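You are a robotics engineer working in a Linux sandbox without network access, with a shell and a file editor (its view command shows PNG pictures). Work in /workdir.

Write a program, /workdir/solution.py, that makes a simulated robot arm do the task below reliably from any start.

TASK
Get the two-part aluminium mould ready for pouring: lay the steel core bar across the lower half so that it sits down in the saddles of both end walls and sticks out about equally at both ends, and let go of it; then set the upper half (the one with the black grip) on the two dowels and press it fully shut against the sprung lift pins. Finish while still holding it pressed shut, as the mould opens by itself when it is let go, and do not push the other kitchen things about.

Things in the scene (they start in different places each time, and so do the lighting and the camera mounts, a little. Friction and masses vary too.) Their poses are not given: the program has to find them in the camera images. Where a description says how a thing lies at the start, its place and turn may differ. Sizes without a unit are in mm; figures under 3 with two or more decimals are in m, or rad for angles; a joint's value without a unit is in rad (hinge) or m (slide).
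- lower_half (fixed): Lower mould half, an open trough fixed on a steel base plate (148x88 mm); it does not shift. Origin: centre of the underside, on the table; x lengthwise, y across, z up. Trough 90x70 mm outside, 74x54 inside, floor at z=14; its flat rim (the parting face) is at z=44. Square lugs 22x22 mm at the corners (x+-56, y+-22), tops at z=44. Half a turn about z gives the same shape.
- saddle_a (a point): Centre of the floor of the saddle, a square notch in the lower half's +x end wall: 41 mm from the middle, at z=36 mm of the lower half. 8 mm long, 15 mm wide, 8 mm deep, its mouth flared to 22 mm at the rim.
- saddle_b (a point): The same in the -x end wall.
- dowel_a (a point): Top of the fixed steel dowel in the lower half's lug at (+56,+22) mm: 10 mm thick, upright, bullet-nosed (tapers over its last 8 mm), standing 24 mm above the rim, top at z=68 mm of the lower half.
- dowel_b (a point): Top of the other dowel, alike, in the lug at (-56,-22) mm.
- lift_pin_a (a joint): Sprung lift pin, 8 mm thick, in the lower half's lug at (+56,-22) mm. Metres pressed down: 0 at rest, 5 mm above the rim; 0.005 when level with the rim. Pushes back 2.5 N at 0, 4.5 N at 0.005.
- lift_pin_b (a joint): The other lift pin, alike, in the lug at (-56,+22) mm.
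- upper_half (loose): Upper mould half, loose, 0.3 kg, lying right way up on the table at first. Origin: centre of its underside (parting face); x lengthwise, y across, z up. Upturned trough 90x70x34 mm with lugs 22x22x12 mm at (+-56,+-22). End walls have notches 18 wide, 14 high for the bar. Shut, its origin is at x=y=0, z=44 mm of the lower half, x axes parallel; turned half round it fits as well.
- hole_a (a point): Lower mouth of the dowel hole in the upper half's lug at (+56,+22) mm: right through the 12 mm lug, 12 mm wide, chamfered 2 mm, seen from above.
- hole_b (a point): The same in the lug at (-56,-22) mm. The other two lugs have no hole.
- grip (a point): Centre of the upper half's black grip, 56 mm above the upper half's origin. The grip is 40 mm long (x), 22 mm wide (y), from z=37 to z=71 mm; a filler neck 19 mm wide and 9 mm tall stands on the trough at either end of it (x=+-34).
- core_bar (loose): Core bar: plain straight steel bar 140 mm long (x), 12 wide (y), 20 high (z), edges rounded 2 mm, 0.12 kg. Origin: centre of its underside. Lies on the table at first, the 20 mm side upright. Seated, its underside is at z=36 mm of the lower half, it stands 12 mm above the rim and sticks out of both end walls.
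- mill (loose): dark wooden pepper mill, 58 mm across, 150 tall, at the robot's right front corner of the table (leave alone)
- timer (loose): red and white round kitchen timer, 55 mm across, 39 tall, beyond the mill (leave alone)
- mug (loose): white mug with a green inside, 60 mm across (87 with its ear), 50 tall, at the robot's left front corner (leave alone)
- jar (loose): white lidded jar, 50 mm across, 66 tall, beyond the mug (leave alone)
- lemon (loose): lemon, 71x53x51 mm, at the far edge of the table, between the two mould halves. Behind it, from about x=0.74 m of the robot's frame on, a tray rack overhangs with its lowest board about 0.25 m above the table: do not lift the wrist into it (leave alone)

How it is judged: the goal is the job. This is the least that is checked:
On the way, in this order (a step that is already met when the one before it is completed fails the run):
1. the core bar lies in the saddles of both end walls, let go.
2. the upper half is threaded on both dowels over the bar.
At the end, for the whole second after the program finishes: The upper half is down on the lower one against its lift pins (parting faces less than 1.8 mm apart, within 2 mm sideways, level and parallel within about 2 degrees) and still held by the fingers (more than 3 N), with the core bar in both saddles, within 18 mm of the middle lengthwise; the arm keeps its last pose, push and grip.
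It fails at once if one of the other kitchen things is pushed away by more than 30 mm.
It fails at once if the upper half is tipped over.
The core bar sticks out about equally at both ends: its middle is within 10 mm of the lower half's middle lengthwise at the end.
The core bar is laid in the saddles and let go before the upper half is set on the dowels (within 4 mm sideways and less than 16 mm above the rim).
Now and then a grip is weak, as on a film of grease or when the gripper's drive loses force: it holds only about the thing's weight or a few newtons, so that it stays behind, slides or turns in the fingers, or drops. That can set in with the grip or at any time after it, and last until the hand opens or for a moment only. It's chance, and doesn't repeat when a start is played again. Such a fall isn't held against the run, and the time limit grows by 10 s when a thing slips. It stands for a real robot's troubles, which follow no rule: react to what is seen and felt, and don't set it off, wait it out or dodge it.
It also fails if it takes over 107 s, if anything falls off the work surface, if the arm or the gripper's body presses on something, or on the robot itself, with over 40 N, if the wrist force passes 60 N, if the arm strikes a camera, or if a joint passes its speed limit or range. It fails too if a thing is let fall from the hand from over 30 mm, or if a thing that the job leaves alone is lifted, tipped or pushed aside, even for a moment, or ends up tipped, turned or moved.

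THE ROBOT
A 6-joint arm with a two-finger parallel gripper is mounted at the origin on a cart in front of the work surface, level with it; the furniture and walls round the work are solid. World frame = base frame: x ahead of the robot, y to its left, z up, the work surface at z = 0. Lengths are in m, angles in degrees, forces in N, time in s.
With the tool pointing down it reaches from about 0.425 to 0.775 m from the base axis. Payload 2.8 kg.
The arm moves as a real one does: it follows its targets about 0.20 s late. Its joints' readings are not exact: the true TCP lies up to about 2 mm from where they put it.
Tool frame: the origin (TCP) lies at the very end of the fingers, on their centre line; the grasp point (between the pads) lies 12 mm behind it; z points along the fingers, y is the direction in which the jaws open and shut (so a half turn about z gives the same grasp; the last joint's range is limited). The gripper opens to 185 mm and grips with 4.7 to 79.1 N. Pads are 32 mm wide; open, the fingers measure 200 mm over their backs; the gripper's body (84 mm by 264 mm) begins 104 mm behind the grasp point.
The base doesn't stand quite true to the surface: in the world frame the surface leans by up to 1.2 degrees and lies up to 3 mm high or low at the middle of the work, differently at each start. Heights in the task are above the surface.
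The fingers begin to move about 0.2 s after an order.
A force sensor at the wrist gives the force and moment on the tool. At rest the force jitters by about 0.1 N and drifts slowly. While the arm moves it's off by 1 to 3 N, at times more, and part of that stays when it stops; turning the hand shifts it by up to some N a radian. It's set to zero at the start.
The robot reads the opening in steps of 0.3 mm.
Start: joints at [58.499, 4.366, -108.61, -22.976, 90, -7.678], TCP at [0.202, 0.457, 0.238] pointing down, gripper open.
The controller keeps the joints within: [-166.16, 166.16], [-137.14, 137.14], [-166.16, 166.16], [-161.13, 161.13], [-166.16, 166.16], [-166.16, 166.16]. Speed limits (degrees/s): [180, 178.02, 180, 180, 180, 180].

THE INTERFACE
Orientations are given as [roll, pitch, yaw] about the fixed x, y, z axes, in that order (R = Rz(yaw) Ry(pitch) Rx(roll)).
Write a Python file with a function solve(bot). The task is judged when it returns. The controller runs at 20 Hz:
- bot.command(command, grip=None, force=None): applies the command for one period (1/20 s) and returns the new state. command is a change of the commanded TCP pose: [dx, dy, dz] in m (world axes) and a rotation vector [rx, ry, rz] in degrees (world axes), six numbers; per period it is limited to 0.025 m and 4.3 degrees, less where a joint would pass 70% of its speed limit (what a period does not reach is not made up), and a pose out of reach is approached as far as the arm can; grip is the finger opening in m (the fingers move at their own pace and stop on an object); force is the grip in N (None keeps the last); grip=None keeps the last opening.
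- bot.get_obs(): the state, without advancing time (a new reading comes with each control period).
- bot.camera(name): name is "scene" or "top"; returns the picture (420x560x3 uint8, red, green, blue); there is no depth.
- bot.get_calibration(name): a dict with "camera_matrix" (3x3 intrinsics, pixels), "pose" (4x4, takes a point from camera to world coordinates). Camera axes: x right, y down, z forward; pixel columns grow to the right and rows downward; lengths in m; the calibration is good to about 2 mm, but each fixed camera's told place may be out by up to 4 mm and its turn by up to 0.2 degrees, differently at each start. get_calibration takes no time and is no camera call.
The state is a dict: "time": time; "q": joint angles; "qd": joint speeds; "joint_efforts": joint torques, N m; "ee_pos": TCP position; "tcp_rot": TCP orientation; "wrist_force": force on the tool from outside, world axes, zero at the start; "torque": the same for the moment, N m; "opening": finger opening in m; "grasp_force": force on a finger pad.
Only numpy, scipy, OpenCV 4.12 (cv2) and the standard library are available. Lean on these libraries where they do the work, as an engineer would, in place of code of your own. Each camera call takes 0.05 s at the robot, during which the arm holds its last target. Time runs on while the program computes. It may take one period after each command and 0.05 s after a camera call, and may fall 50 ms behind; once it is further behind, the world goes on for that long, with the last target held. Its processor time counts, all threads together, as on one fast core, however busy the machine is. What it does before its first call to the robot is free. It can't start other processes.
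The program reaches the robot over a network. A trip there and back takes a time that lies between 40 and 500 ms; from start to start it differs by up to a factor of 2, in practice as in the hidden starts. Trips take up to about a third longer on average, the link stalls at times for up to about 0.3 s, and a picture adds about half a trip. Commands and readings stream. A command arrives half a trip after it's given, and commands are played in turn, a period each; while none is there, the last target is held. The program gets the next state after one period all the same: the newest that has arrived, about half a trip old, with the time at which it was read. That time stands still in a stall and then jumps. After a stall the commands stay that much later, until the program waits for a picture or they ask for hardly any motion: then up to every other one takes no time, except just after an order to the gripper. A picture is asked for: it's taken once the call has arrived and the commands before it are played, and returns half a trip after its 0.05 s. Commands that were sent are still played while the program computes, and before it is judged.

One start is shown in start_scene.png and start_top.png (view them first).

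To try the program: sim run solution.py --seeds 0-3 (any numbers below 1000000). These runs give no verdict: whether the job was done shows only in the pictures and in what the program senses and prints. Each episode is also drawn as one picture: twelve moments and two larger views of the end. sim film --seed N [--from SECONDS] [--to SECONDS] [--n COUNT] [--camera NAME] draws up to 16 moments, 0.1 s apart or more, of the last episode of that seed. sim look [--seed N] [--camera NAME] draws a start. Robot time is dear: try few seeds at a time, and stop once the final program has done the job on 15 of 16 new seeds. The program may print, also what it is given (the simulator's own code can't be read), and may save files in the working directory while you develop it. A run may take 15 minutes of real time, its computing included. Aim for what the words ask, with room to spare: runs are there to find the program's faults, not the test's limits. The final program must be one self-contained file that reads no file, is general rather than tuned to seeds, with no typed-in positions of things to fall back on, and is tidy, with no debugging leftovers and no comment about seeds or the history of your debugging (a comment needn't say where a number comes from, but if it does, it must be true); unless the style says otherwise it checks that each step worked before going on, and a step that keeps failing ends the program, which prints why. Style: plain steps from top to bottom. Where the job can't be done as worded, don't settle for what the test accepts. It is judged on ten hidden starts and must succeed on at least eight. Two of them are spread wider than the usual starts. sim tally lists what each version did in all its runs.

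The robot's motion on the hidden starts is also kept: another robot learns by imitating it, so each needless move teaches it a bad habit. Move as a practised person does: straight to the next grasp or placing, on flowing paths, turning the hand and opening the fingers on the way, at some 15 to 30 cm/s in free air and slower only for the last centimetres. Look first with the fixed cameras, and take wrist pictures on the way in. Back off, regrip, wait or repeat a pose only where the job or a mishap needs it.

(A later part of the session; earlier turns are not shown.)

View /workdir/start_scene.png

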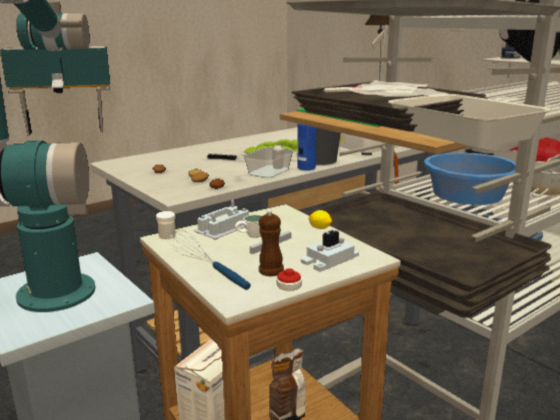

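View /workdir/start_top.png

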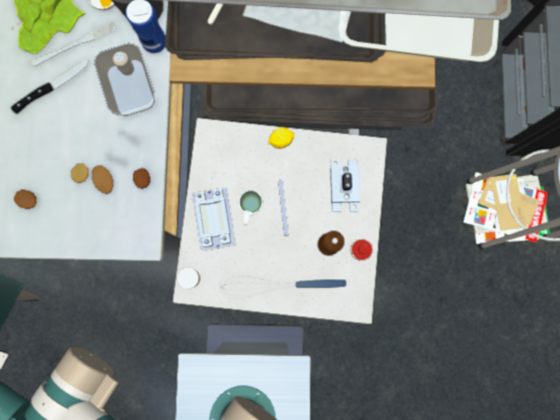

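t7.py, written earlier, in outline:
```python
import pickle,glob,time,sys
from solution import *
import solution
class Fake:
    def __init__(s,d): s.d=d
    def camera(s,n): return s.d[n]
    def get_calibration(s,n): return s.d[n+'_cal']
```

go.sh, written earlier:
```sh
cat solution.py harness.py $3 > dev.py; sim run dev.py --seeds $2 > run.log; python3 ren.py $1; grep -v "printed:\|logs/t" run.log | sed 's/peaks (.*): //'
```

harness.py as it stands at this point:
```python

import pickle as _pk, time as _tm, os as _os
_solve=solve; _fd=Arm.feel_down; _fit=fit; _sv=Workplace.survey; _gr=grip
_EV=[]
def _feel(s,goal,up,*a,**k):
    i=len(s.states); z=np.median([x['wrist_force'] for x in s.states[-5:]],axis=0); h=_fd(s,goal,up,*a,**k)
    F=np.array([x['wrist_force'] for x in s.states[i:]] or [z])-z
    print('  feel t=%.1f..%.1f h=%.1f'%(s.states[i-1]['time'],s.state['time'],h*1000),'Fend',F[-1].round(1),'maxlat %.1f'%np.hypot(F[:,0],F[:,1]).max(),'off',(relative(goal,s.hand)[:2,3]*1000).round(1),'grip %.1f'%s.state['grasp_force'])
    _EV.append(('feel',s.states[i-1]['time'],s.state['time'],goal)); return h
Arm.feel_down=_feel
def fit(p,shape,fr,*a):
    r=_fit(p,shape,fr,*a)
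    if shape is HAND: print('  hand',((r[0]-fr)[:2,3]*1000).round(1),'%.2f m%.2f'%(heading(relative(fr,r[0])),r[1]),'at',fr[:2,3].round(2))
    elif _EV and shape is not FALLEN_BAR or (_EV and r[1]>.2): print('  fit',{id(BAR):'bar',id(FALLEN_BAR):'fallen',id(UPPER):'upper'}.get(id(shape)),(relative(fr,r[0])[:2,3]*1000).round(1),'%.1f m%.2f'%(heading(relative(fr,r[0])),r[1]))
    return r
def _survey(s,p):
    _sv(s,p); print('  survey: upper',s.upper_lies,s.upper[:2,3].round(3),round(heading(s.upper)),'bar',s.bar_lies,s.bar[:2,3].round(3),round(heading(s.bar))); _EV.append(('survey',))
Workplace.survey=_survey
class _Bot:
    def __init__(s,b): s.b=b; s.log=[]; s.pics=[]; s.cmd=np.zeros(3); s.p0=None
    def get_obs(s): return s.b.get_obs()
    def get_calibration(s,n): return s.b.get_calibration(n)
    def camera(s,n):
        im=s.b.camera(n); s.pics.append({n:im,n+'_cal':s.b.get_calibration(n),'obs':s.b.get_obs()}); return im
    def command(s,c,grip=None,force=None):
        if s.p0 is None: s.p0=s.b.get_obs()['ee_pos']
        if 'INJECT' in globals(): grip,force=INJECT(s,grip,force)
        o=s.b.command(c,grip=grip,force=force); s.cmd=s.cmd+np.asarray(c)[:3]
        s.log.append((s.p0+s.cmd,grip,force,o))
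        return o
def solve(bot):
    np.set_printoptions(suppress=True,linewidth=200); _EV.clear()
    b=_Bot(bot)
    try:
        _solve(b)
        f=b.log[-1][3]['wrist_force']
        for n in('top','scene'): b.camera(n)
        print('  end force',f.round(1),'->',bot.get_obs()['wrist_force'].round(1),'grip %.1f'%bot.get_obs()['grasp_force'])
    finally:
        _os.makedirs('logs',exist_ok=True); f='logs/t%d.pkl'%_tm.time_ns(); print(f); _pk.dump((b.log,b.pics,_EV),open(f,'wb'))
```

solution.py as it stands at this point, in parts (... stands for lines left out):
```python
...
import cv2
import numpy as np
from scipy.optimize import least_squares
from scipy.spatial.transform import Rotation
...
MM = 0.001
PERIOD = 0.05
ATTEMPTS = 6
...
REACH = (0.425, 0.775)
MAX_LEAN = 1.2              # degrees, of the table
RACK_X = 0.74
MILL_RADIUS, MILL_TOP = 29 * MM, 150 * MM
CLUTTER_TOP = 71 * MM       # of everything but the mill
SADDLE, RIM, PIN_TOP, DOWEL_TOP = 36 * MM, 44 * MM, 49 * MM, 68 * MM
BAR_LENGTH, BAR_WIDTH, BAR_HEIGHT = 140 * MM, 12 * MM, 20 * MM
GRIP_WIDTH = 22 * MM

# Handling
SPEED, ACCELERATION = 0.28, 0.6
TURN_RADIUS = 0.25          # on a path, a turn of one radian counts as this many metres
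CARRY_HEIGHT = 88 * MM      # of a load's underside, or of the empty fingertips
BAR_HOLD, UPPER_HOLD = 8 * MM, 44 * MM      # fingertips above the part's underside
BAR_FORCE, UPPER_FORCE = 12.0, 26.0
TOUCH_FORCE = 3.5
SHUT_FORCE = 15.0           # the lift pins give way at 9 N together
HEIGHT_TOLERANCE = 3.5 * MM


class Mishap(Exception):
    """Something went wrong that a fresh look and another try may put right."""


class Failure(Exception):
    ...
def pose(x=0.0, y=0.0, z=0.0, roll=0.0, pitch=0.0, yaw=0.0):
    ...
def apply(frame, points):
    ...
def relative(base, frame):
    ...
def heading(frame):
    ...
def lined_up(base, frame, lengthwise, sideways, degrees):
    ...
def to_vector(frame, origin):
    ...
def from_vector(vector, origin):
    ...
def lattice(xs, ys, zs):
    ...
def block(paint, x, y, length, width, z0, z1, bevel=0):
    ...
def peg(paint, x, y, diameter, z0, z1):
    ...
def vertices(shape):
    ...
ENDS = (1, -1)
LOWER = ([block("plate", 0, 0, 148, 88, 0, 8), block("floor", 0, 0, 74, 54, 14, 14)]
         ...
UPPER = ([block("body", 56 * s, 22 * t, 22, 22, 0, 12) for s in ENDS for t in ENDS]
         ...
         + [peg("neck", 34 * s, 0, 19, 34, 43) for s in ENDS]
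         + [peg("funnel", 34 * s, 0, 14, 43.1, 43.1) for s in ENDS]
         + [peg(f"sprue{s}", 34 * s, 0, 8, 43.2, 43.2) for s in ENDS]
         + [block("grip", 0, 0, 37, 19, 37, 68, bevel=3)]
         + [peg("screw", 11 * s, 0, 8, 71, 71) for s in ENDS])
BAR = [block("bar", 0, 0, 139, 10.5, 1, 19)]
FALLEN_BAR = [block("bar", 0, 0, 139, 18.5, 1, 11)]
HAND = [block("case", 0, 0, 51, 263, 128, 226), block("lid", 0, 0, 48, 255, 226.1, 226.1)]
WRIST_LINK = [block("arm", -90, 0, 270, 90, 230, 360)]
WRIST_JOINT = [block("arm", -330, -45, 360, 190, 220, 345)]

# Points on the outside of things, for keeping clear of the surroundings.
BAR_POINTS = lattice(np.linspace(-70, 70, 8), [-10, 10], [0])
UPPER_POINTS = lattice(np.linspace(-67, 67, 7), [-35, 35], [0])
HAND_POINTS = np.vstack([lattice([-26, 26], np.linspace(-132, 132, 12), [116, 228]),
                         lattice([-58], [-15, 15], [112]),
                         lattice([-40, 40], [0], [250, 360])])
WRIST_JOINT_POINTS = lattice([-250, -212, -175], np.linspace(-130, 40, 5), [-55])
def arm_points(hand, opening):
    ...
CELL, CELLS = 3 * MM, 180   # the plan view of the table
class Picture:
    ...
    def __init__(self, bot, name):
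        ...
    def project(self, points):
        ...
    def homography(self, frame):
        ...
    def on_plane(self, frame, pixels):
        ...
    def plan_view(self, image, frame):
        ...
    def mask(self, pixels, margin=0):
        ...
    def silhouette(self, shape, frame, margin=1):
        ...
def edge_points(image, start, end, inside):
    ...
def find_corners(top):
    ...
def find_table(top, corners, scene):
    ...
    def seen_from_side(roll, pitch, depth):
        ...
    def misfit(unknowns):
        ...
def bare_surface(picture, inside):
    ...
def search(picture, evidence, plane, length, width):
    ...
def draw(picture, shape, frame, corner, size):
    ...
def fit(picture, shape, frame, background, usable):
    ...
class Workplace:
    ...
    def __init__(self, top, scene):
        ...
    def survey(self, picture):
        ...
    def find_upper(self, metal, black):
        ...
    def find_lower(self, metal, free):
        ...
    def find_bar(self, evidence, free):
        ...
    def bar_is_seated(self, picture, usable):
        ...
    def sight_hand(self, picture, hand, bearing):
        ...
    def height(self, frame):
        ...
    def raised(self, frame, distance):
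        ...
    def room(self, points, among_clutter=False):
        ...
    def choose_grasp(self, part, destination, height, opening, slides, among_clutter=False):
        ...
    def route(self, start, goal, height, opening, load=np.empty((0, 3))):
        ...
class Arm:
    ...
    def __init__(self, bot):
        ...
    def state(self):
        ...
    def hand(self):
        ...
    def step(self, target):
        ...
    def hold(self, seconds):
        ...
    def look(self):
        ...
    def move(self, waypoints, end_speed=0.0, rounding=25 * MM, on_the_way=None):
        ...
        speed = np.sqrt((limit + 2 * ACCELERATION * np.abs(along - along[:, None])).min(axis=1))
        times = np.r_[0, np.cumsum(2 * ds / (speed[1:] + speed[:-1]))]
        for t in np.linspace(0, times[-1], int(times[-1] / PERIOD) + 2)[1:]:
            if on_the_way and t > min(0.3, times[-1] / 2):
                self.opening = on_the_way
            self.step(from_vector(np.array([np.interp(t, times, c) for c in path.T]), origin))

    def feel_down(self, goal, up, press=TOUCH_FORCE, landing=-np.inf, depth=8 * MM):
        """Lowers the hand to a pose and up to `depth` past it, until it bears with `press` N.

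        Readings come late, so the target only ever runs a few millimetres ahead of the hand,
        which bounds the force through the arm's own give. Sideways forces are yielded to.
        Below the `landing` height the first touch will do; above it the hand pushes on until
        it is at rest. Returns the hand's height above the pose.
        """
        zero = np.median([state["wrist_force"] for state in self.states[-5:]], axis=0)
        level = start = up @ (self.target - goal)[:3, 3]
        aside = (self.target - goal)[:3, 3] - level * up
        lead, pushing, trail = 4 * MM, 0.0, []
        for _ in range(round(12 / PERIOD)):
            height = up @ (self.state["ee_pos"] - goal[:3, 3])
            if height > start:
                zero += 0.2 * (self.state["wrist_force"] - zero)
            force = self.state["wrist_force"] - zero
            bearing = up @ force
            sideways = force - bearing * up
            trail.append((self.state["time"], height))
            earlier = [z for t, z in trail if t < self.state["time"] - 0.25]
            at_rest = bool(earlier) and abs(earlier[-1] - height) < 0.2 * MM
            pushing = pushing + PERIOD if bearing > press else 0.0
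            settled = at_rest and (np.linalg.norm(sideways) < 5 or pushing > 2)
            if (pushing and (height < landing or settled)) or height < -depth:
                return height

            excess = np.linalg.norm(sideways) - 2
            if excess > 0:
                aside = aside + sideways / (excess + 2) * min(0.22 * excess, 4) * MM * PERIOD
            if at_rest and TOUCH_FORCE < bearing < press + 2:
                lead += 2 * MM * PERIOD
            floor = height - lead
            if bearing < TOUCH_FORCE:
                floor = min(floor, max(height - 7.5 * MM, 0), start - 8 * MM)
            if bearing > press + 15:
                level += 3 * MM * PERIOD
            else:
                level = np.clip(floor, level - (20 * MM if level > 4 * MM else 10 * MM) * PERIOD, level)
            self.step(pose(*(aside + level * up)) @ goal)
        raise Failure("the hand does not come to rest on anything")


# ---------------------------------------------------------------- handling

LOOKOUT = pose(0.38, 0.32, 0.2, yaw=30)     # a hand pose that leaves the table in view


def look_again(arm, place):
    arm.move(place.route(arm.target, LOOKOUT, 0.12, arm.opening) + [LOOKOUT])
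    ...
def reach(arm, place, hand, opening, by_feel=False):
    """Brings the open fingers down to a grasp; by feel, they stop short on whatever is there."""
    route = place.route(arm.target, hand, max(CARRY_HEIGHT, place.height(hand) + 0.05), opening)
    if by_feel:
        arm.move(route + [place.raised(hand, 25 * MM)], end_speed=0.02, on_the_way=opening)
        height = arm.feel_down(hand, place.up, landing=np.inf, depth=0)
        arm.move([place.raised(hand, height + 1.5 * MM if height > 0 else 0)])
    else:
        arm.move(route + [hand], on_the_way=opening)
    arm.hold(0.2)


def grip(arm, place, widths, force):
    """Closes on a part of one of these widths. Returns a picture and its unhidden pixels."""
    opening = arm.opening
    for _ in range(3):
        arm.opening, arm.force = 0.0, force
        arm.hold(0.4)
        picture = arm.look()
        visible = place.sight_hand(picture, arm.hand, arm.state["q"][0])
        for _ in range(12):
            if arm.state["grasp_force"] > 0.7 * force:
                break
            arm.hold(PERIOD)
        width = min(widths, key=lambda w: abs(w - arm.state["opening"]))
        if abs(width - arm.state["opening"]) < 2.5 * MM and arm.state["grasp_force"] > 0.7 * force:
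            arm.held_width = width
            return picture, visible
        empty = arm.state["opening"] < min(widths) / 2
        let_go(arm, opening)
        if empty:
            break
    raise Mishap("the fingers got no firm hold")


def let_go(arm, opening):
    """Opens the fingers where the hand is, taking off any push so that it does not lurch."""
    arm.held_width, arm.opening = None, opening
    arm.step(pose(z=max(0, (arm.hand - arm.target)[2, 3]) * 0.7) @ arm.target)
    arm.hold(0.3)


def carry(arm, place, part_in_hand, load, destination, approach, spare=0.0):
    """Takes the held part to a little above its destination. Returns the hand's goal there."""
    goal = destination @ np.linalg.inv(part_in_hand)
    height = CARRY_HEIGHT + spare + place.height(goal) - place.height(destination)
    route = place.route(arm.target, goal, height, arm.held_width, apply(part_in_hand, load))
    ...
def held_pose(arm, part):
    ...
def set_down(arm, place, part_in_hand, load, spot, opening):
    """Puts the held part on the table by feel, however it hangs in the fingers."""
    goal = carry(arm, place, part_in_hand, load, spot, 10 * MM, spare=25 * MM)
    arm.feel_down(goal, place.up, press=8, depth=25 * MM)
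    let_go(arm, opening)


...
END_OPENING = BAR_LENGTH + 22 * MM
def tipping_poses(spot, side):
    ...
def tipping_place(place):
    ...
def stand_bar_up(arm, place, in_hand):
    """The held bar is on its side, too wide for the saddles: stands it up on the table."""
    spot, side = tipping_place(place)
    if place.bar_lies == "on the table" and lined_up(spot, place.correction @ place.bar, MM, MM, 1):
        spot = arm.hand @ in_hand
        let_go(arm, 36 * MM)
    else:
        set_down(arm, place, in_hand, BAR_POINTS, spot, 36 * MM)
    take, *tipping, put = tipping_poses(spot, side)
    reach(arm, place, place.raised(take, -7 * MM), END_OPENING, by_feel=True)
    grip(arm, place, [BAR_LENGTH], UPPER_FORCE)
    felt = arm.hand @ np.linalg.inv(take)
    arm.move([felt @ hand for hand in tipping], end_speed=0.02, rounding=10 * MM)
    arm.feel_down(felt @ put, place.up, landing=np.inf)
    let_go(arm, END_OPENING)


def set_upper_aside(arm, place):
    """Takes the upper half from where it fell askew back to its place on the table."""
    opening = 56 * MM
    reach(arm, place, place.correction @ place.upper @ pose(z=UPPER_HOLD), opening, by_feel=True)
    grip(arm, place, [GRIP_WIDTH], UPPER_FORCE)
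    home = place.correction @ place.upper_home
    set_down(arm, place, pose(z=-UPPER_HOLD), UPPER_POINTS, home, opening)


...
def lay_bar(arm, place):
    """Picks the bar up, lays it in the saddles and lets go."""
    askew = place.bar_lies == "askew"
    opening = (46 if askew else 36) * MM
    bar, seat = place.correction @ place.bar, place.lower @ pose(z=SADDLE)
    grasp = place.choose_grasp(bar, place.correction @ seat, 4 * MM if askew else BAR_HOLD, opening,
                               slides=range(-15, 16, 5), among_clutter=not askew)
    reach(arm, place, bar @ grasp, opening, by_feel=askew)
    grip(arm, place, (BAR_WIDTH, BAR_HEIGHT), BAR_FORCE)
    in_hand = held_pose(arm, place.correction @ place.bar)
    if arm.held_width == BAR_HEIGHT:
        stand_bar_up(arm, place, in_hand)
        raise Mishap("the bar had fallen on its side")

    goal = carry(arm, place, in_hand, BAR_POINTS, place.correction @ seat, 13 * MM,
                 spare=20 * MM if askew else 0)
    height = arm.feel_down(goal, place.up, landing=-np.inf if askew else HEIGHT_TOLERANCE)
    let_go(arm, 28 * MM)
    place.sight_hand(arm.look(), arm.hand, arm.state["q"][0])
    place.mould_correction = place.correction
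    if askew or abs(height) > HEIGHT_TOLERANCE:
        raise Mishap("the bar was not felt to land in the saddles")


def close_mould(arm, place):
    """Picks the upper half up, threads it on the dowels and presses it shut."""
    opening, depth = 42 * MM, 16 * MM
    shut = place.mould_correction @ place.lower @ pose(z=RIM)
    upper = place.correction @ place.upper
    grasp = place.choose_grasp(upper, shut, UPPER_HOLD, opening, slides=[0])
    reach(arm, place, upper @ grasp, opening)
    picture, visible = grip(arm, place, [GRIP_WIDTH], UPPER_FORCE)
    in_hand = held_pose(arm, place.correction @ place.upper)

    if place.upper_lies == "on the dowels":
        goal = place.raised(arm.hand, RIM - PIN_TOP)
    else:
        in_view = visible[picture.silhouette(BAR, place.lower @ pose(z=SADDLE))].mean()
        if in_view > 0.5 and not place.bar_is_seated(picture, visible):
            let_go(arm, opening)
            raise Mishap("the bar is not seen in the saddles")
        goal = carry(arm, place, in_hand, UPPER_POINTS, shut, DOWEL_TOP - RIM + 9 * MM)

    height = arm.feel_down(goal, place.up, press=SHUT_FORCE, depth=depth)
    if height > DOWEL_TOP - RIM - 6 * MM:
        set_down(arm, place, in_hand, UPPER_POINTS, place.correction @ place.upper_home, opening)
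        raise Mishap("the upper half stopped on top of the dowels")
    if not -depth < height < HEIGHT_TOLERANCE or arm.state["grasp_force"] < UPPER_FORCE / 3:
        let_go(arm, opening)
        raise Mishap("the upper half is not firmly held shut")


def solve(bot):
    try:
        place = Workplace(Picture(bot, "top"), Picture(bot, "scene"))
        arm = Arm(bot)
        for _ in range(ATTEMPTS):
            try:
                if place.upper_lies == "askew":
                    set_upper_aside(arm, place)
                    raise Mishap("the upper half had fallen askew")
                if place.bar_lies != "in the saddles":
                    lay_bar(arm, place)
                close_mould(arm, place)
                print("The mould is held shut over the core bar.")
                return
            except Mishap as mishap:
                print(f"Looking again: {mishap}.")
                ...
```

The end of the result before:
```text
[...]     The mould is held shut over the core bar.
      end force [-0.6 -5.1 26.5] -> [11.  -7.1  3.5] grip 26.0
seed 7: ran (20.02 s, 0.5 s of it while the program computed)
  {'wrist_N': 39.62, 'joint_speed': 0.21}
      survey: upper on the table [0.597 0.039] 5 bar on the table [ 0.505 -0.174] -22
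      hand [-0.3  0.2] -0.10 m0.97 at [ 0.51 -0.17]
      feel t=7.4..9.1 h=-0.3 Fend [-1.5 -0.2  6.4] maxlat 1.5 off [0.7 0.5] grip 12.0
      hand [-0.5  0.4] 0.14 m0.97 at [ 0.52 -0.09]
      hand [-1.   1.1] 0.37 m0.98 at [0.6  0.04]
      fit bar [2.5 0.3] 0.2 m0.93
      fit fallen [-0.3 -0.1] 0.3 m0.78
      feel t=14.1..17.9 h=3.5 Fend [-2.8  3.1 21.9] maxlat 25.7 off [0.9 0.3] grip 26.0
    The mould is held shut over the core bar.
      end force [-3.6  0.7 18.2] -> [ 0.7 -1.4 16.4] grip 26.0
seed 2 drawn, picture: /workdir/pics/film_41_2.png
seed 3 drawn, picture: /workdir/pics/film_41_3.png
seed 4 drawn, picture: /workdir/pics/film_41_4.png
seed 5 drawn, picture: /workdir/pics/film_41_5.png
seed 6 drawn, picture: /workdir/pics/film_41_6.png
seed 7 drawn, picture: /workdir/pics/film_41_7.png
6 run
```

```bash
cd /workdir; cat > pf.py <<'E'
import pickle,sys,numpy as np
from solution import *
np.set_printoptions(suppress=True,linewidth=200)
log,pics,ev=pickle.load(open('logs/%s.pkl'%sys.argv[1],'rb'))
_,t0,t1,goal=[e for e in ev if e[0]=='feel'][int(sys.argv[2]) if len(sys.argv)>2 else -1]
T=np.linalg.inv(goal)
def show(c,o):
    h=T@pose(*o['ee_pos'],*o['tcp_rot'])@pose(roll=180)
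    print('%.2f'%o['time'],(apply(T,c)*1000).round(1),(h[:3,3]*1000).round(1),Rotation.from_matrix(h[:3,:3]).as_rotvec(degrees=True).round(2),(T[:3,:3]@o['wrist_force']).round(1),(T[:3,:3]@o['torque']).round(2),round(o['grasp_force']))
for c,g,f,o in log[::3]:
    if t0+.3<=o['time']<=t1+.3: show(c,o)
for p in pics[-2:]: show(log[-1][0],p['obs'])
E
for s in 5 6 7; do echo seed $s; python3 pf.py b00$s; done
```

```text
seed 5
15.91 [ 0.1  0.  26. ] [-0.2 15.  44.2] [-0.09 -0.09 -1.23] [ 2.3 -2.  -1.9] [-0.2  -0.19 -0.06] 26
16.07 [ 0.1  0.  25. ] [-0.8  4.5 37.7] [-0.03  0.08 -0.28] [ 2.6 -1.3 -2.6] [-0.13 -0.15 -0.06] 26
16.23 [ 0.1  0.  25. ] [ 1.5  1.2 34.3] [-0.13 -0.2  -0.02] [ 2.6 -0.5 -2.7] [-0.1  -0.17 -0.07] 26
16.38 [ 0.1  0.  24.8] [ 1.4  0.5 31.1] [-0.14 -0.22  0.02] [ 2.5 -0.6 -2.4] [-0.08 -0.14 -0.07] 26
16.53 [ 0.1  0.  21.8] [ 0.5  0.5 27.1] [-0.06 -0.1   0.01] [ 2.5 -0.6 -2.7] [-0.07 -0.15 -0.08] 26
16.67 [ 0.1  0.  18.8] [ 0.4  0.4 26.2] [-0.04 -0.11  0.01] [ 2.5 -0.5 -2.5] [-0.07 -0.16 -0.08] 26
16.83 [ 0.1  0.  18.5] [ 0.6  0.3 25.7] [-0.05 -0.16  0.  ] [ 2.5 -0.7 -2.1] [-0.07 -0.15 -0.06] 26
16.98 [ 0.1  0.  16.7] [ 0.4  0.4 23.2] [-0.03 -0.13 -0.  ] [ 2.9 -0.6 -2.2] [-0.08 -0.16 -0.07] 26
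17.12 [ 0.   0.  13.8] [ 0.1  0.5 20.4] [-0.01 -0.08 -0.  ] [ 2.8 -0.9 -2.4] [-0.08 -0.14 -0.07] 26
17.27 [ 0.  0. 12.] [ 0.2  0.4 19.4] [-0.01 -0.09  0.  ] [ 2.8 -0.4 -2.3] [-0.08 -0.16 -0.07] 26
17.43 [ 0.   0.  11.1] [ 0.4  0.3 18. ] [-0.03 -0.14  0.  ] [ 2.5 -0.7 -2.2] [-0.08 -0.15 -0.08] 26
17.57 [0.  0.  8.8] [ 0.2  0.3 15.4] [-0.02 -0.11 -0.  ] [ 2.5 -1.5 -2.5] [-0.26 -0.2  -0.02] 26
17.73 [0.  0.  6.5] [ 0.2  0.3 13.4] [-0.02 -0.11  0.  ] [ 2.9 -1.7 -2.4] [-0.35 -0.23 -0.02] 26
17.88 [0.  0.  5.2] [ 0.3  0.2 12.3] [-0.03 -0.13  0.  ] [ 2.7 -1.4 -2.4] [-0.26 -0.18 -0.03] 26
18.03 [0.  0.  3.5] [ 0.2  0.2 10.2] [-0.02 -0.12  0.  ] [ 2.8 -1.1 -2. ] [-0.25 -0.19 -0.03] 26
18.18 [0. 0. 2.] [0.2 0.2 8. ] [-0.02 -0.1   0.  ] [ 2.7 -1.3 -2.2] [-0.3  -0.24 -0.01] 26
18.32 [0.  0.  0.5] [0.2 0.2 6.4] [-0.02 -0.1  -0.  ] [ 2.6 -1.1 -2.4] [-0.24 -0.21 -0.04] 26
18.46 [-0.  0. -0.] [0.1 0.2 5.1] [-0.02 -0.11 -0.  ] [ 2.9 -0.9 -2.3] [-0.17 -0.22 -0.05] 26
18.62 [-0.  0. -0.] [ 0.9 -0.1  4.3] [-0.06 -0.24 -0.  ] [ 1.7 -0.3  2.8] [ 0.01  0.07 -0.07] 26
18.78 [-0.   0.  -0.8] [ 0.8 -0.1  2.6] [-0.05 -0.23  0.  ] [ 2.9 -0.9  3.8] [-0.13 -0.19 -0.07] 26
18.93 [-0.   0.  -2.1] [ 0.8 -0.   1.8] [-0.05 -0.22  0.  ] [ 3.5 -0.9  4.5] [-0.15 -0.41 -0.06] 26
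19.08 [-0.   0.  -2.4] [0.7 0.  1.4] [-0.04 -0.2   0.  ] [ 3.6 -1.2  4.9] [-0.18 -0.46 -0.07] 26
19.23 [-0.  0. -3.] [0.6 0.  0.7] [-0.04 -0.19  0.  ] [ 3.7 -0.9  5.4] [-0.16 -0.49 -0.07] 26
19.37 [-0.  0. -4.] [ 0.7 -0.  -0.1] [-0.04 -0.21  0.  ] [2.7 0.1 9.6] [ 0.15  0.11 -0.08] 26
19.52 [-0.   0.  -4.2] [ 0.9 -0.2 -0.2] [-0.07 -0.26 -0.  ] [ 0.7 -0.2 12.2] [ 0.17  0.74 -0.05] 26
20.11 [-0.   0.  -4.2] [-0.   0.1 -3.5] [-0.01 -0.08 -0.  ] [ 2.7 -2.6  4.4] [-0.58 -0.21 -0.02] 26
20.59 [-0.   0.  -4.2] [ 0.1  0.1 -3.5] [-0.01 -0.1  -0.04] [ 2.4 -2.1  4.1] [-0.48 -0.08  0.05] 26
seed 6
16.68 [ 0.1  0.  27. ] [-0.6 -0.5 48.5] [-0.14  0.03  0.01] [ 2.2 -3.  -4. ] [-0.1  -0.09  0.11] 26
16.83 [ 0.1  0.  25. ] [-0.7 -0.4 37.3] [-0.15  0.01 -0.  ] [ 1.9 -2.6 -3.3] [-0.12 -0.06  0.12] 26
16.98 [ 0.1  0.  25. ] [ 0.4 -0.1 33. ] [-0.09 -0.17 -0.  ] [ 1.9 -3.1 -2.7] [-0.1  -0.09  0.13] 26
17.05 [ 0.1  0.  23.6] [ 0.5  0.1 31. ] [-0.07 -0.18 -0.  ] [ 1.9 -3.1 -2.8] [-0.1  -0.08  0.12] 26
17.27 [ 0.1  0.  22.6] [ 0.2  0.3 26.5] [-0.03 -0.09 -0.  ] [ 1.9 -2.6 -3. ] [-0.1  -0.08  0.12] 26
17.43 [ 0.1  0.  19.6] [ 0.4  0.4 26.1] [-0.03 -0.12 -0.  ] [ 2.  -2.7 -2.8] [-0.1  -0.08  0.12] 26
17.59 [ 0.1  0.  18.3] [ 0.5  0.4 25.3] [-0.02 -0.14  0.  ] [ 2.1 -2.8 -2.8] [-0.1  -0.09  0.12] 26
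17.73 [ 0.1  0.  16.8] [ 0.5  0.4 23.9] [-0.02 -0.14 -0.  ] [ 2.2 -2.8 -2.8] [-0.09 -0.09  0.11] 26
17.88 [ 0.1  0.  14.5] [ 0.3  0.4 21.2] [-0.02 -0.1  -0.  ] [ 2.4 -2.7 -2.8] [-0.1  -0.1   0.12] 26
18.03 [ 0.  0. 12.] [ 0.2  0.5 18.9] [-0.01 -0.08  0.  ] [ 2.  -2.7 -2.9] [-0.1  -0.09  0.12] 26
18.17 [ 0.   0.  10.4] [ 0.4  0.4 17.7] [-0.02 -0.12  0.  ] [ 2.  -3.1 -2.6] [-0.1  -0.09  0.11] 26
18.34 [0.  0.  8.6] [ 0.3  0.4 14.9] [-0.02 -0.11  0.  ] [ 1.7 -3.2 -2.9] [-0.11 -0.07  0.12] 26
18.49 [0.  0.  5.9] [ 0.2  0.5 12.6] [-0.01 -0.08  0.  ] [ 2.  -2.8 -2.8] [-0.11 -0.09  0.12] 26
18.63 [0.  0.  4.2] [ 0.3  0.5 11.2] [-0.01 -0.11 -0.  ] [ 2.  -2.9 -2.7] [-0.11 -0.08  0.12] 26
18.79 [0.  0.  2.7] [0.3 0.5 9. ] [-0.02 -0.12  0.  ] [ 1.9 -2.8 -2.4] [-0.1  -0.09  0.11] 26
18.94 [0.  0.  1.2] [0.2 0.5 6.6] [-0.01 -0.09  0.  ] [ 1.8 -2.6 -2.7] [-0.1  -0.07  0.11] 26
19.09 [ 0.  0. -0.] [0.5 0.4 5.3] [-0.02 -0.16 -0.  ] [ 1.2 -2.6  1.8] [-0.07  0.17  0.12] 26
19.23 [ 0.  0. -0.] [1.  0.4 4.3] [-0.03 -0.23 -0.  ] [ 1.4 -2.7  2.6] [-0.06  0.1   0.11] 26
19.38 [-0.   0.  -0.6] [1.  0.4 2.8] [-0.03 -0.23 -0.  ] [ 2.4 -2.8  3.9] [-0.09 -0.08  0.12] 26
19.54 [-0.  0. -2.] [0.9 0.4 1.7] [-0.03 -0.22 -0.  ] [ 3.2 -2.9  4.9] [-0.11 -0.37  0.12] 26
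19.69 [-0.   0.  -2.5] [0.9 0.4 1.4] [-0.03 -0.21  0.  ] [ 3.4 -3.   5.2] [-0.15 -0.47  0.13] 26
19.84 [-0.   0.  -3.1] [0.9 0.4 0.6] [-0.03 -0.22 -0.01] [ 2.7 -3.1  9.2] [-0.14  0.01  0.11] 26
19.98 [-0.   0.  -3.6] [1.5 0.3 0.4] [-0.04 -0.34 -0.  ] [-5.6 -2.5 22.2] [0.18 2.15 0.15] 26
20.12 [-0.3  0.  -3.5] [1.6 0.3 0.4] [-0.05 -0.4   0.  ] [-11.8  -3.   29.3] [0.09 3.57 0.13] 26
20.15 [-0.7 -0.  -3. ] [1.6 0.3 0.3] [-0.05 -0.42  0.  ] [-11.5  -3.   29.2] [-0.01  3.48  0.1 ] 26
20.43 [-1.2 -0.  -2.6] [1.9 0.2 0.2] [-0.07 -0.53 -0.  ] [-23.9  -2.9  44.6] [0.09 6.12 0.11] 26
20.58 [-1.8 -0.  -2.1] [1.9 0.2 0.2] [-0.07 -0.55  0.  ] [-22.6  -2.9  43.4] [0.06 5.86 0.12] 26
20.72 [-2.4 -0.  -1.7] [1.9 0.2 0.2] [-0.08 -0.55  0.  ] [-20.4  -3.3  42.6] [0.02 5.34 0.12] 26
20.89 [-3.  -0.  -1.2] [1.9 0.2 0.3] [-0.07 -0.56 -0.  ] [-17.5  -3.5  42.4] [-0.03  4.64  0.12] 26
21.02 [-3.6 -0.  -0.8] [1.9 0.2 0.2] [-0.08 -0.56 -0.  ] [-14.1  -3.6  42. ] [-0.09  3.86  0.12] 26
21.73 [-3.8 -0.1 -0.5] [-0.3  0.5  0.6] [-0.07 -0.51 -0.01] [11.1 -5.4  4.2] [-0.89 -2.63 -0.06] 26
22.15 [-3.8 -0.1 -0.5] [-0.3  0.4  0.9] [-0.07 -0.52 -0.01] [11.4 -6.2  3.7] [-1.07 -2.72 -0.06] 26
seed 7
14.47 [ 0.1 -0.  26. ] [ 1.3  2.  37.9] [-0.06 -0.27  0.16] [-0.2 -2.7 -3. ] [-0.13  0.02 -0.03] 26
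14.62 [ 0.1 -0.  25. ] [ 0.5  1.2 32.7] [-0.02 -0.16  0.08] [-0.2 -2.3 -3.5] [-0.11  0.02 -0.03] 26
14.76 [ 0.1 -0.  23. ] [ 0.4  0.9 29.2] [-0.02 -0.13  0.05] [ 0.1 -2.2 -3. ] [-0.1   0.   -0.02] 26
14.91 [ 0. -0. 20.] [ 0.1  0.7 26.5] [-0.01 -0.08  0.03] [ 0.1 -2.4 -2.7] [-0.1   0.   -0.03] 26
15.06 [ 0.  -0.  18.3] [ 0.5  0.5 25.5] [-0.02 -0.15  0.02] [ 0.1 -2.4 -2.8] [-0.11  0.   -0.03] 26
15.21 [ 0.  -0.  16.2] [ 0.4  0.5 22.9] [-0.02 -0.13  0.01] [-0.2 -2.4 -3.1] [-0.11  0.11 -0.02] 26
15.36 [ 0.  -0.  14.2] [-0.   0.5 20. ] [-0.01 -0.05  0.01] [-0.9 -2.4 -3. ] [-0.1   0.27 -0.04] 26
15.52 [ 0.  -0.  11.4] [-0.1  0.4 18.2] [-0.01 -0.06  0.01] [-2.6 -2.2 -2.5] [-0.12  0.73 -0.08] 26
15.67 [0.  0.  9.4] [-0.1  0.4 16.3] [-0.01 -0.06  0.01] [-3.2 -2.6 -2.5] [-0.1   0.94 -0.09] 26
15.82 [-0.   0.   7.4] [-0.1  0.4 13.9] [-0.01 -0.06  0.01] [-3.6 -1.9 -2.6] [-0.01  1.08 -0.11] 26
15.97 [-0.1  0.   4.9] [-0.1  0.3 11.5] [-0.01 -0.06  0.01] [-4.2 -2.  -2.3] [ 0.06  1.2  -0.15] 26
16.12 [-0.2  0.   2.9] [-0.1  0.3  9.6] [-0.01 -0.07  0.01] [-4.8 -1.3 -1.9] [ 0.14  1.43 -0.18] 26
16.27 [-0.3  0.1  1.9] [0.3 0.2 7.7] [-0.01 -0.14  0.01] [-7.2 -0.7  3.2] [ 0.27  2.19 -0.22] 26
16.42 [-0.4  0.1  1.9] [0.5 0.2 5.8] [-0.01 -0.2   0.01] [-7.7 -0.8  5.3] [ 0.33  2.33 -0.23] 26
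16.57 [-0.6  0.2  0.9] [0.7 0.2 4.4] [-0.01 -0.25  0.01] [-7.6 -0.5  6.3] [ 0.38  2.28 -0.27] 26
16.72 [-0.8  0.2 -0. ] [0.7 0.2 3.9] [-0.01 -0.26  0.01] [-7.7 -0.6  6.7] [ 0.38  2.3  -0.25] 26
16.86 [-1.   0.3 -0.2] [0.7 0.2 3.7] [-0.01 -0.3   0.02] [-11.5   0.5  12.1] [ 0.56  3.19 -0.22] 26
17.01 [-1.4  0.4 -0.4] [0.9 0.3 3.6] [-0.01 -0.41  0.02] [-21.7   2.7  25.2] [ 0.95  5.46 -0.25] 26
17.17 [-2.   0.5 -0.1] [0.9 0.3 3.5] [-0.01 -0.48  0.01] [-23.7   3.3  28.3] [ 1.13  5.83 -0.31] 26
17.31 [-2.6  0.7  0.3] [0.9 0.3 3.5] [-0.02 -0.53  0.02] [-23.    3.4  29.2] [ 1.15  5.77 -0.25] 26
17.46 [-3.2  0.8  0.1] [0.9 0.3 3.5] [-0.02 -0.57  0.02] [-17.8   2.3  25.8] [ 0.89  4.56 -0.25] 26
17.62 [-3.6  1.  -0.5] [0.9 0.3 3.5] [-0.03 -0.6   0.  ] [-12.9   1.9  24.6] [ 0.76  3.42 -0.3 ] 26
17.76 [-3.9  1.1 -0.5] [0.9 0.3 3.4] [-0.03 -0.62 -0.01] [-9.3  1.3 23.3] [ 0.62  2.53 -0.25] 26
17.92 [-4.1  1.2 -0.6] [0.9 0.3 3.5] [-0.04 -0.71 -0.01] [-3.5  0.4 18.3] [ 0.42  1.2  -0.26] 26
18.27 [-4.1  1.2 -0.6] [0.8 0.3 3.5] [-0.06 -0.8  -0.01] [ 0.6 -0.9 16.5] [ 0.15  0.2  -0.19] 26
18.62 [-4.1  1.2 -0.6] [0.8 0.3 3.5] [-0.06 -0.81 -0.01] [ 1.  -1.  16.4] [ 0.14  0.14 -0.18] 26
```

```bash
cd /workdir; cat > t8.py <<'E'
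from t7 import *
solution.fit=_f=solution.fit
D=[]
for f in sorted(glob.glob('logs/[ab]0*.pkl')):
    pics=pickle.load(open(f,'rb'))[1]
    first=Picture(Fake(pics[0]),'top')
    for s in pics[2:5]:
        pic=Picture(Fake(s),'top');o=s['obs'];hand=pose(*o['ee_pos'],*o['tcp_rot'])@pose(roll=180)
        link=pose(*hand[:3,3],yaw=o['q'][0])
        D.append((pic,hand,first,~(pic.silhouette(WRIST_LINK,link,2)|pic.silhouette(WRIST_JOINT,link,2))))
mk=lambda p:[block("case", 0, 0, p['cw'], p['cl'], p['z0'], p['z']), block("lid", 0, 0, p['lw'], p['ll'], p['z']+.1, p['z']+.1)]
def run(p): return [_f(pic,mk(p),h,f.rgb,u) for pic,h,f,u in D]
for z in (224,228,232):
  p=dict(cw=51,cl=263,z0=128,z=z,lw=48,ll=255)
  cost=lambda p:np.mean([1-r[1] for r in run(p)])
  c=cost(p)
  for k in('ll','cl','lw','cw','z0','ll','cl'):
    for d in(1,-1):
      for _ in range(4):
        q=dict(p);q[k]+=d*(2 if k=='z0' else 1);c2=cost(q)
        if c2<c*.995:p,c=q,c2
        else:break
  R=run(p);E=np.array([(r[0]-d[1])[:2,3]*1000 for r,d in zip(R,D)]).reshape(-1,3,2);X=np.array([d[1][:2,3] for d in D]).reshape(-1,3,2)
  e=E-E.mean(1,keepdims=True);x=X-X.mean(1,keepdims=True)
  print(round(c,4),p,'mean',E.mean((0,1)),'slope mm/m',(e*x).sum((0,1))/(x*x).sum((0,1)),'sd',e.std((0,1)),'yaw',np.mean([heading(relative(d[1],r[0])) for r,d in zip(R,D)]))
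E
OMP_NUM_THREADS=1 python3 t8.py
```

```text
0.0088 {'cw': 50, 'cl': 264, 'z0': 132, 'z': 224, 'lw': 49, 'll': 255} mean [0.99 1.53] slope mm/m [4.88 4.2 ] sd [0.43 0.48] yaw -0.07534805048269237
0.0142 {'cw': 48, 'cl': 263, 'z0': 128, 'z': 228, 'lw': 50, 'll': 254} mean [0.52 1.54] slope mm/m [3.07 0.81] sd [0.4  0.23] yaw -0.06852286845148647
0.0157 {'cw': 47, 'cl': 262, 'z0': 130, 'z': 232, 'lw': 50, 'll': 253} mean [-0.21  1.53] slope mm/m [ 0.4  -2.79] sd [0.38 0.36] yaw -0.07373750740109486
```

```bash
cd /workdir; sed -i 's/for z in (224,228,232)/for z in (229,)/; s/p=dict(cw=51,cl=263,z0=128,z=z,lw=48,ll=255)/p=dict(cw=50,cl=263,z0=136,z=z,lw=48,ll=254)/' t8.py; OMP_NUM_THREADS=1 python3 t8.py
cat > ed.py <<'E'
s=open('solution.py').read()
def rep(a,b):
    global s
    assert s.count(a)==1,(s.count(a),a)
    s=s.replace(a,b)
def between(a,b,new):
    global s
    i=s.index(a);j=s.index(b,i) if b else len(s);s=s[:i]+new+s[j:]
def save(): open('solution.py','w').write(s)
E
python3 - <<'E'
exec(open('ed.py').read())
between("    def feel_down","# ---------------------------------------------------------------- handling",'''    def feel_down(self, goal, up, landing=np.inf, press=TOUCH_FORCE, depth=8 * MM):
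        """Lowers the hand to a pose, and up to `depth` past it, until it bears on something.

        Below the `landing` height the first touch will do; above it the hand pushes on until
        it rests with at least `press` N. Readings come late, so the target only ever leads
        the hand by a few millimetres, and the arm's own give bounds the force.
        Returns the hand's height above the pose and how far it has sunk since it touched.
        """
        zero = np.median([state["wrist_force"] for state in self.states[-5:]], axis=0)
        level = start = up @ (self.target - goal)[:3, 3]
        aside = (self.target - goal)[:3, 3] - level * up
        preload, touched, solid = 2.4 * MM, None, False
        readings, levels = [], []
        for _ in range(round(12 / PERIOD)):
            now, height = self.state["time"], up @ (self.state["ee_pos"] - goal[:3, 3])
            if height > start + 2 * MM:
                zero += 0.2 * (self.state["wrist_force"] - zero)
            force = self.state["wrist_force"] - zero
            bearing = up @ force
            if bearing < TOUCH_FORCE / 2:
                touched = None
            elif bearing > TOUCH_FORCE and touched is None:
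                touched = height
            solid = bearing > (PIN_FORCE if solid else PIN_FORCE + 3)

            readings.append((now, height, bearing))
            levels.append(level)
            _, old_height, old_bearing = max([r for r in readings if r[0] < now - 0.25],
                                             default=(0, np.inf, 0))
            at_rest = abs(height - old_height) < 0.2 * MM and abs(bearing - old_bearing) < 2
            settled = at_rest and np.ptp(levels[-12:]) < 0.4 * MM
            if height < -depth or (bearing > press and (height < landing or settled)):
                return height, 0.0 if touched is None else touched - height

            if solid:
                if at_rest:
                    preload += 0.15 * MM * (np.clip(bearing, press + 4, press + 16) - bearing) * PERIOD
                level += np.clip(height - preload - level, -10 * MM * PERIOD, 20 * MM * PERIOD)
            else:
                lead = np.clip(height + MM, 4 * MM, 7 * MM) if touched is None else 4 * MM
                floor = min(height - lead, max(start - 8 * MM, 0))
                level = np.clip(floor, level - (20 if level > 4 * MM else 10) * MM * PERIOD, level)
                sideways = force - bearing * up
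                push = np.linalg.norm(sideways)
                if push > 2:
                    aside = aside + sideways / push * min(0.3 * (push - 2), 4) * MM * PERIOD
            self.step(pose(*(aside + level * up)) @ goal)
        raise Failure("the hand does not come to rest on anything")

    def ease_off(self):
        """Takes off any downward push, so that the hand does not lurch when the fingers move."""
        self.step(pose(z=max(0, (self.hand - self.target)[2, 3] - MM)) @ self.target)


''')
rep("SHUT_FORCE = 15.0           # the lift pins give way at 9 N together\n","PIN_FORCE, SHUT_FORCE = 9.0, 15.0            # both lift pins when fully down; with a reserve\n")
rep("BAR_HOLD, UPPER_HOLD = 8 * MM, 44 * MM ","BAR_HOLD, UPPER_HOLD = 8 * MM, 37 * MM ")
rep("height = arm.feel_down(hand, place.up, landing=np.inf, depth=0)","height, _ = arm.feel_down(hand, place.up, depth=0)")
rep("arm.feel_down(goal, place.up, press=8, depth=25 * MM)","arm.feel_down(goal, place.up, landing=-np.inf, press=8, depth=25 * MM)")
rep("arm.feel_down(felt @ put, place.up, landing=np.inf)","arm.feel_down(felt @ put, place.up)")
between("def let_go","def carry",'''def let_go(arm, opening):
    arm.held_width, arm.opening = None, opening
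    arm.ease_off()
    arm.hold(0.3)


''')
rep("    height = arm.feel_down(goal, place.up, landing=-np.inf if askew","    height, _ = arm.feel_down(goal, place.up, landing=-np.inf if askew")
rep('''    if askew or abs(height) > HEIGHT_TOLERANCE:
        raise Mishap("the bar was not felt to land in the saddles")
''','''    place.bar_lies = "in the saddles" if abs(height) < HEIGHT_TOLERANCE and not askew else "askew"
''')
between("def close_mould","def solve",'''def close_mould(arm, place):
    """Picks the upper half up, threads it on the dowels and presses it shut."""
    opening = 42 * MM
    shut = place.mould_correction @ place.lower @ pose(z=RIM)
    upper = place.correction @ place.upper
    hand = upper @ place.choose_grasp(upper, shut, UPPER_HOLD, opening, slides=[0])

    # The fingers slide down the grip until their tips stand on its foot, so that the
    # press does not rely on friction.
    route = place.route(arm.target, hand, CARRY_HEIGHT + place.height(upper) + 8 * MM, opening)
    arm.move(route + [place.raised(hand, 9 * MM)], end_speed=0.02, on_the_way=opening)
    arm.opening = GRIP_WIDTH + 2.5 * MM
    arm.feel_down(hand, place.up)
    arm.ease_off()
    picture, visible = grip(arm, place, [GRIP_WIDTH], UPPER_FORCE, opening)
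    in_hand = held_pose(arm, place.correction @ place.upper)

    if place.upper_lies == "on the dowels":
        goal = shut @ np.linalg.inv(in_hand)
        goal[:2, 3] = arm.target[:2, 3]
    else:
        in_view = visible[picture.silhouette(BAR, place.lower @ pose(z=SADDLE))].mean() > 0.5
        if not (place.bar_is_seated(picture, visible) if in_view
                else place.bar_lies == "in the saddles"):
            let_go(arm, opening)
            raise Mishap("the bar is not known to lie in the saddles")
        goal = carry(arm, place, in_hand, UPPER_POINTS, shut, DOWEL_TOP - RIM + 9 * MM)

    height, stroke = arm.feel_down(goal, place.up, landing=-np.inf, press=SHUT_FORCE)
    if height > DOWEL_TOP - RIM - 6 * MM:
        set_down(arm, place, in_hand, UPPER_POINTS, place.correction @ place.upper_home, opening)
        raise Mishap("the upper half stopped on top of the dowels")
    pins_down = abs(height) < HEIGHT_TOLERANCE or (height > 0 and stroke > 0.7 * (PIN_TOP - RIM))
    if not pins_down or arm.state["grasp_force"] < UPPER_FORCE / 3:
        let_go(arm, opening)
        raise Mishap("the upper half is not firmly held shut")


''')
rep('''def grip(arm, place, widths, force):''','''def grip(arm, place, widths, force, opening):''')
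rep('''    opening = arm.opening
    for _ in range(3):''','''    for _ in range(3):''')
rep("[BAR_LENGTH], UPPER_FORCE)","[BAR_LENGTH], UPPER_FORCE, END_OPENING)")
rep("grip(arm, place, [GRIP_WIDTH], UPPER_FORCE)\n","grip(arm, place, [GRIP_WIDTH], UPPER_FORCE, opening)\n")
rep("BAR_HEIGHT), BAR_FORCE)","BAR_HEIGHT), BAR_FORCE, opening)")
rep('''    reach(arm, place, place.correction @ place.upper @ pose(z=UPPER_HOLD), opening, by_feel=True)''','''    hold = pose(z=UPPER_HOLD + 5 * MM)
    reach(arm, place, place.correction @ place.upper @ hold, opening, by_feel=True)''')
rep("pose(z=-UPPER_HOLD)","np.linalg.inv(hold)")
rep('HAND = [block("case", 0, 0, 51, 263, 128, 226), block("lid", 0, 0, 48, 255, 226.1, 226.1)]','HAND = [block("case", 0, 0, 50, 263, 136, 229), block("lid", 0, 0, 48, 254, 229.1, 229.1)]')
save()
h=open('harness.py').read()
h=h.replace("h=%.1f'%(s.states[i-1]['time'],s.state['time'],h*1000)","h=%.1f stroke=%.1f'%(s.states[i-1]['time'],s.state['time'],h[0]*1000,h[1]*1000)")
open('harness.py','w').write(h)
E
sh go.sh c 5-8
```

```text
0.0077 {'cw': 50, 'cl': 262, 'z0': 140, 'z': 229, 'lw': 48, 'll': 254} mean [-0.11  1.51] slope mm/m [-0.11 -0.89] sd [0.39 0.23] yaw -0.07093259061481128
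seed 5: ran (33.6 s, 0.92 s of it while the program computed)
  {'wrist_N': 17.33, 'joint_speed': 0.27}
      survey: upper on the table [0.627 0.046] -34 bar on the table [ 0.543 -0.055] 4
      hand [-0.1  1. ] -0.20 m0.99 at [ 0.54 -0.06]
    Looking again: the part slipped out of the fingers.
      fit upper [0.8 1.2] 1.5 m0.98
      fit bar [12.2  3.6] -2.7 m-128.03
      fit bar [-2.  -0.6] -0.9 m0.91
      fit fallen [-1.7 -0.8] -0.9 m0.80
      survey: upper on the table [0.627 0.046] -34 bar on the table [ 0.54  -0.052] 4
      hand [-0.1  1. ] -0.19 m0.99 at [ 0.54 -0.05]
      hand [-0.1  1. ] -0.20 m0.99 at [ 0.54 -0.05]
      feel t=16.9..19.0 h=-0.4 stroke=0.0 Fend [-0.8  0.6  4.9] maxlat 1.9 off [0.6 0.3] grip 12.0
      hand [0.  1.1] -0.11 m1.00 at [ 0.59 -0.22]
      feel t=21.9..23.7 h=-1.0 stroke=0.0 Fend [-2.3 -0.6  5.2] maxlat 2.4 off [0.6 0.8] grip 3.1
      hand [0.1 0.9] -0.10 m0.99 at [0.63 0.04]
      fit bar [1.4 0.3] -0.3 m0.91
      fit fallen [0.7 2. ] -0.5 m0.63
      feel t=26.7..31.2 h=-0.1 stroke=4.8 Fend [-6.8  1.1 16.4] maxlat 9.1 off [-0.4 -0.3] grip 42.6
    The mould is held shut over the core bar.
      end force [-3.8  0.5 13.3] -> [-3.7  0.5 13.3] grip 42.6
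seed 6: ran (24.0 s, 0.53 s of it while the program computed)
  {'wrist_N': 24.93, 'joint_speed': 0.29}
      survey: upper on the table [ 0.516 -0.254] -2 bar on the table [ 0.535 -0.177] -2
      hand [-0.1  1. ] 0.12 m0.99 at [ 0.54 -0.18]
      feel t=8.4..10.0 h=0.3 stroke=0.0 Fend [-0.1  0.1  2.9] maxlat 0.9 off [0.3 0.5] grip 12.0
      hand [-0.4  0.7] 0.11 m0.98 at [ 0.48 -0.02]
      feel t=12.7..13.8 h=2.5 stroke=0.0 Fend [-1.3  1.6  3.3] maxlat 2.1 off [0.5 0.3] grip 1.6
      hand [0.4 0.9] 0.16 m1.00 at [ 0.52 -0.26]
      fit bar [ 1.3 -0.4] 0.2 m0.86
      fit fallen [ 1.3 -1.8] 0.3 m0.67
      feel t=17.2..21.7 h=0.5 stroke=5.0 Fend [-9.6 -4.5 22.3] maxlat 15.5 off [0.1 0.4] grip 44.6
    The mould is held shut over the core bar.
      end force [-7.9 -7.1 18.9] -> [-8.  -7.1 18.8] grip 44.6
seed 7: ran (21.17 s, 0.52 s of it while the program computed)
  {'wrist_N': 41.75, 'joint_speed': 0.21}
      survey: upper on the table [0.597 0.039] 5 bar on the table [ 0.505 -0.174] -22
      hand [-1.3  0.5] 0.04 m0.99 at [ 0.51 -0.17]
      feel t=7.4..9.1 h=-0.2 stroke=0.0 Fend [-0.7 -0.5  3.4] maxlat 1.0 off [0.6 0.5] grip 12.0
      hand [-1.2  0.4] 0.12 m0.98 at [ 0.52 -0.09]
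      feel t=11.4..12.8 h=1.1 stroke=0.0 Fend [-1.4 -0.3  4.2] maxlat 1.4 off [0.5 0.4] grip 2.5
      hand [-2.2  0.8] 0.21 m0.99 at [0.6  0.04]
      fit bar [2.4 0.2] 0.2 m0.95
      fit fallen [-0.4 -0.4] 0.5 m0.76
      feel t=15.2..19.1 h=0.3 stroke=4.6 Fend [-23.2   8.9  34.3] maxlat 25.8 off [0.3 0.2] grip 37.7
    The mould is held shut over the core bar.
      end force [-23.    6.5  31.4] -> [-23.1   6.6  31.2] grip 37.7
seed 8: ran (23.47 s, 0.52 s of it while the program computed)
  {'wrist_N': 22.28, 'joint_speed': 0.21}
      survey: upper on the table [ 0.595 -0.158] -20 bar on the table [0.527 0.009] -4
      hand [-0.4 -1.2] -0.03 m0.99 at [0.53 0.01]
      feel t=7.4..9.2 h=-0.1 stroke=0.0 Fend [-0.2  0.3  4.8] maxlat 1.7 off [0.5 0.1] grip 12.0
      hand [-0.  -1.1] -0.03 m0.99 at [0.6  0.09]
      feel t=12.0..13.5 h=-0.2 stroke=0.0 Fend [-1.   1.1  3.6] maxlat 1.6 off [0.5 0.1] grip 2.1
      hand [ 0.1 -1.4] -0.06 m1.00 at [ 0.6  -0.16]
      fit bar [3.  0.2] -0.2 m0.91
      fit fallen [-0.1 -3.2] 0.1 m0.48
      feel t=16.4..20.9 h=0.2 stroke=4.9 Fend [-11.3  -0.4  22.3] maxlat 12.0 off [-0.5  0.4] grip 48.2
    The mould is held shut over the core bar.
      end force [-12.5   4.7  19.5] -> [-12.6   4.7  19.5] grip 48.2
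seed 5 drawn, picture: /workdir/pics/film_45_5.png
seed 6 drawn, picture: /workdir/pics/film_45_6.png
seed 7 drawn, picture: /workdir/pics/film_45_7.png
seed 8 drawn, picture: /workdir/pics/film_45_8.png
4 run
```

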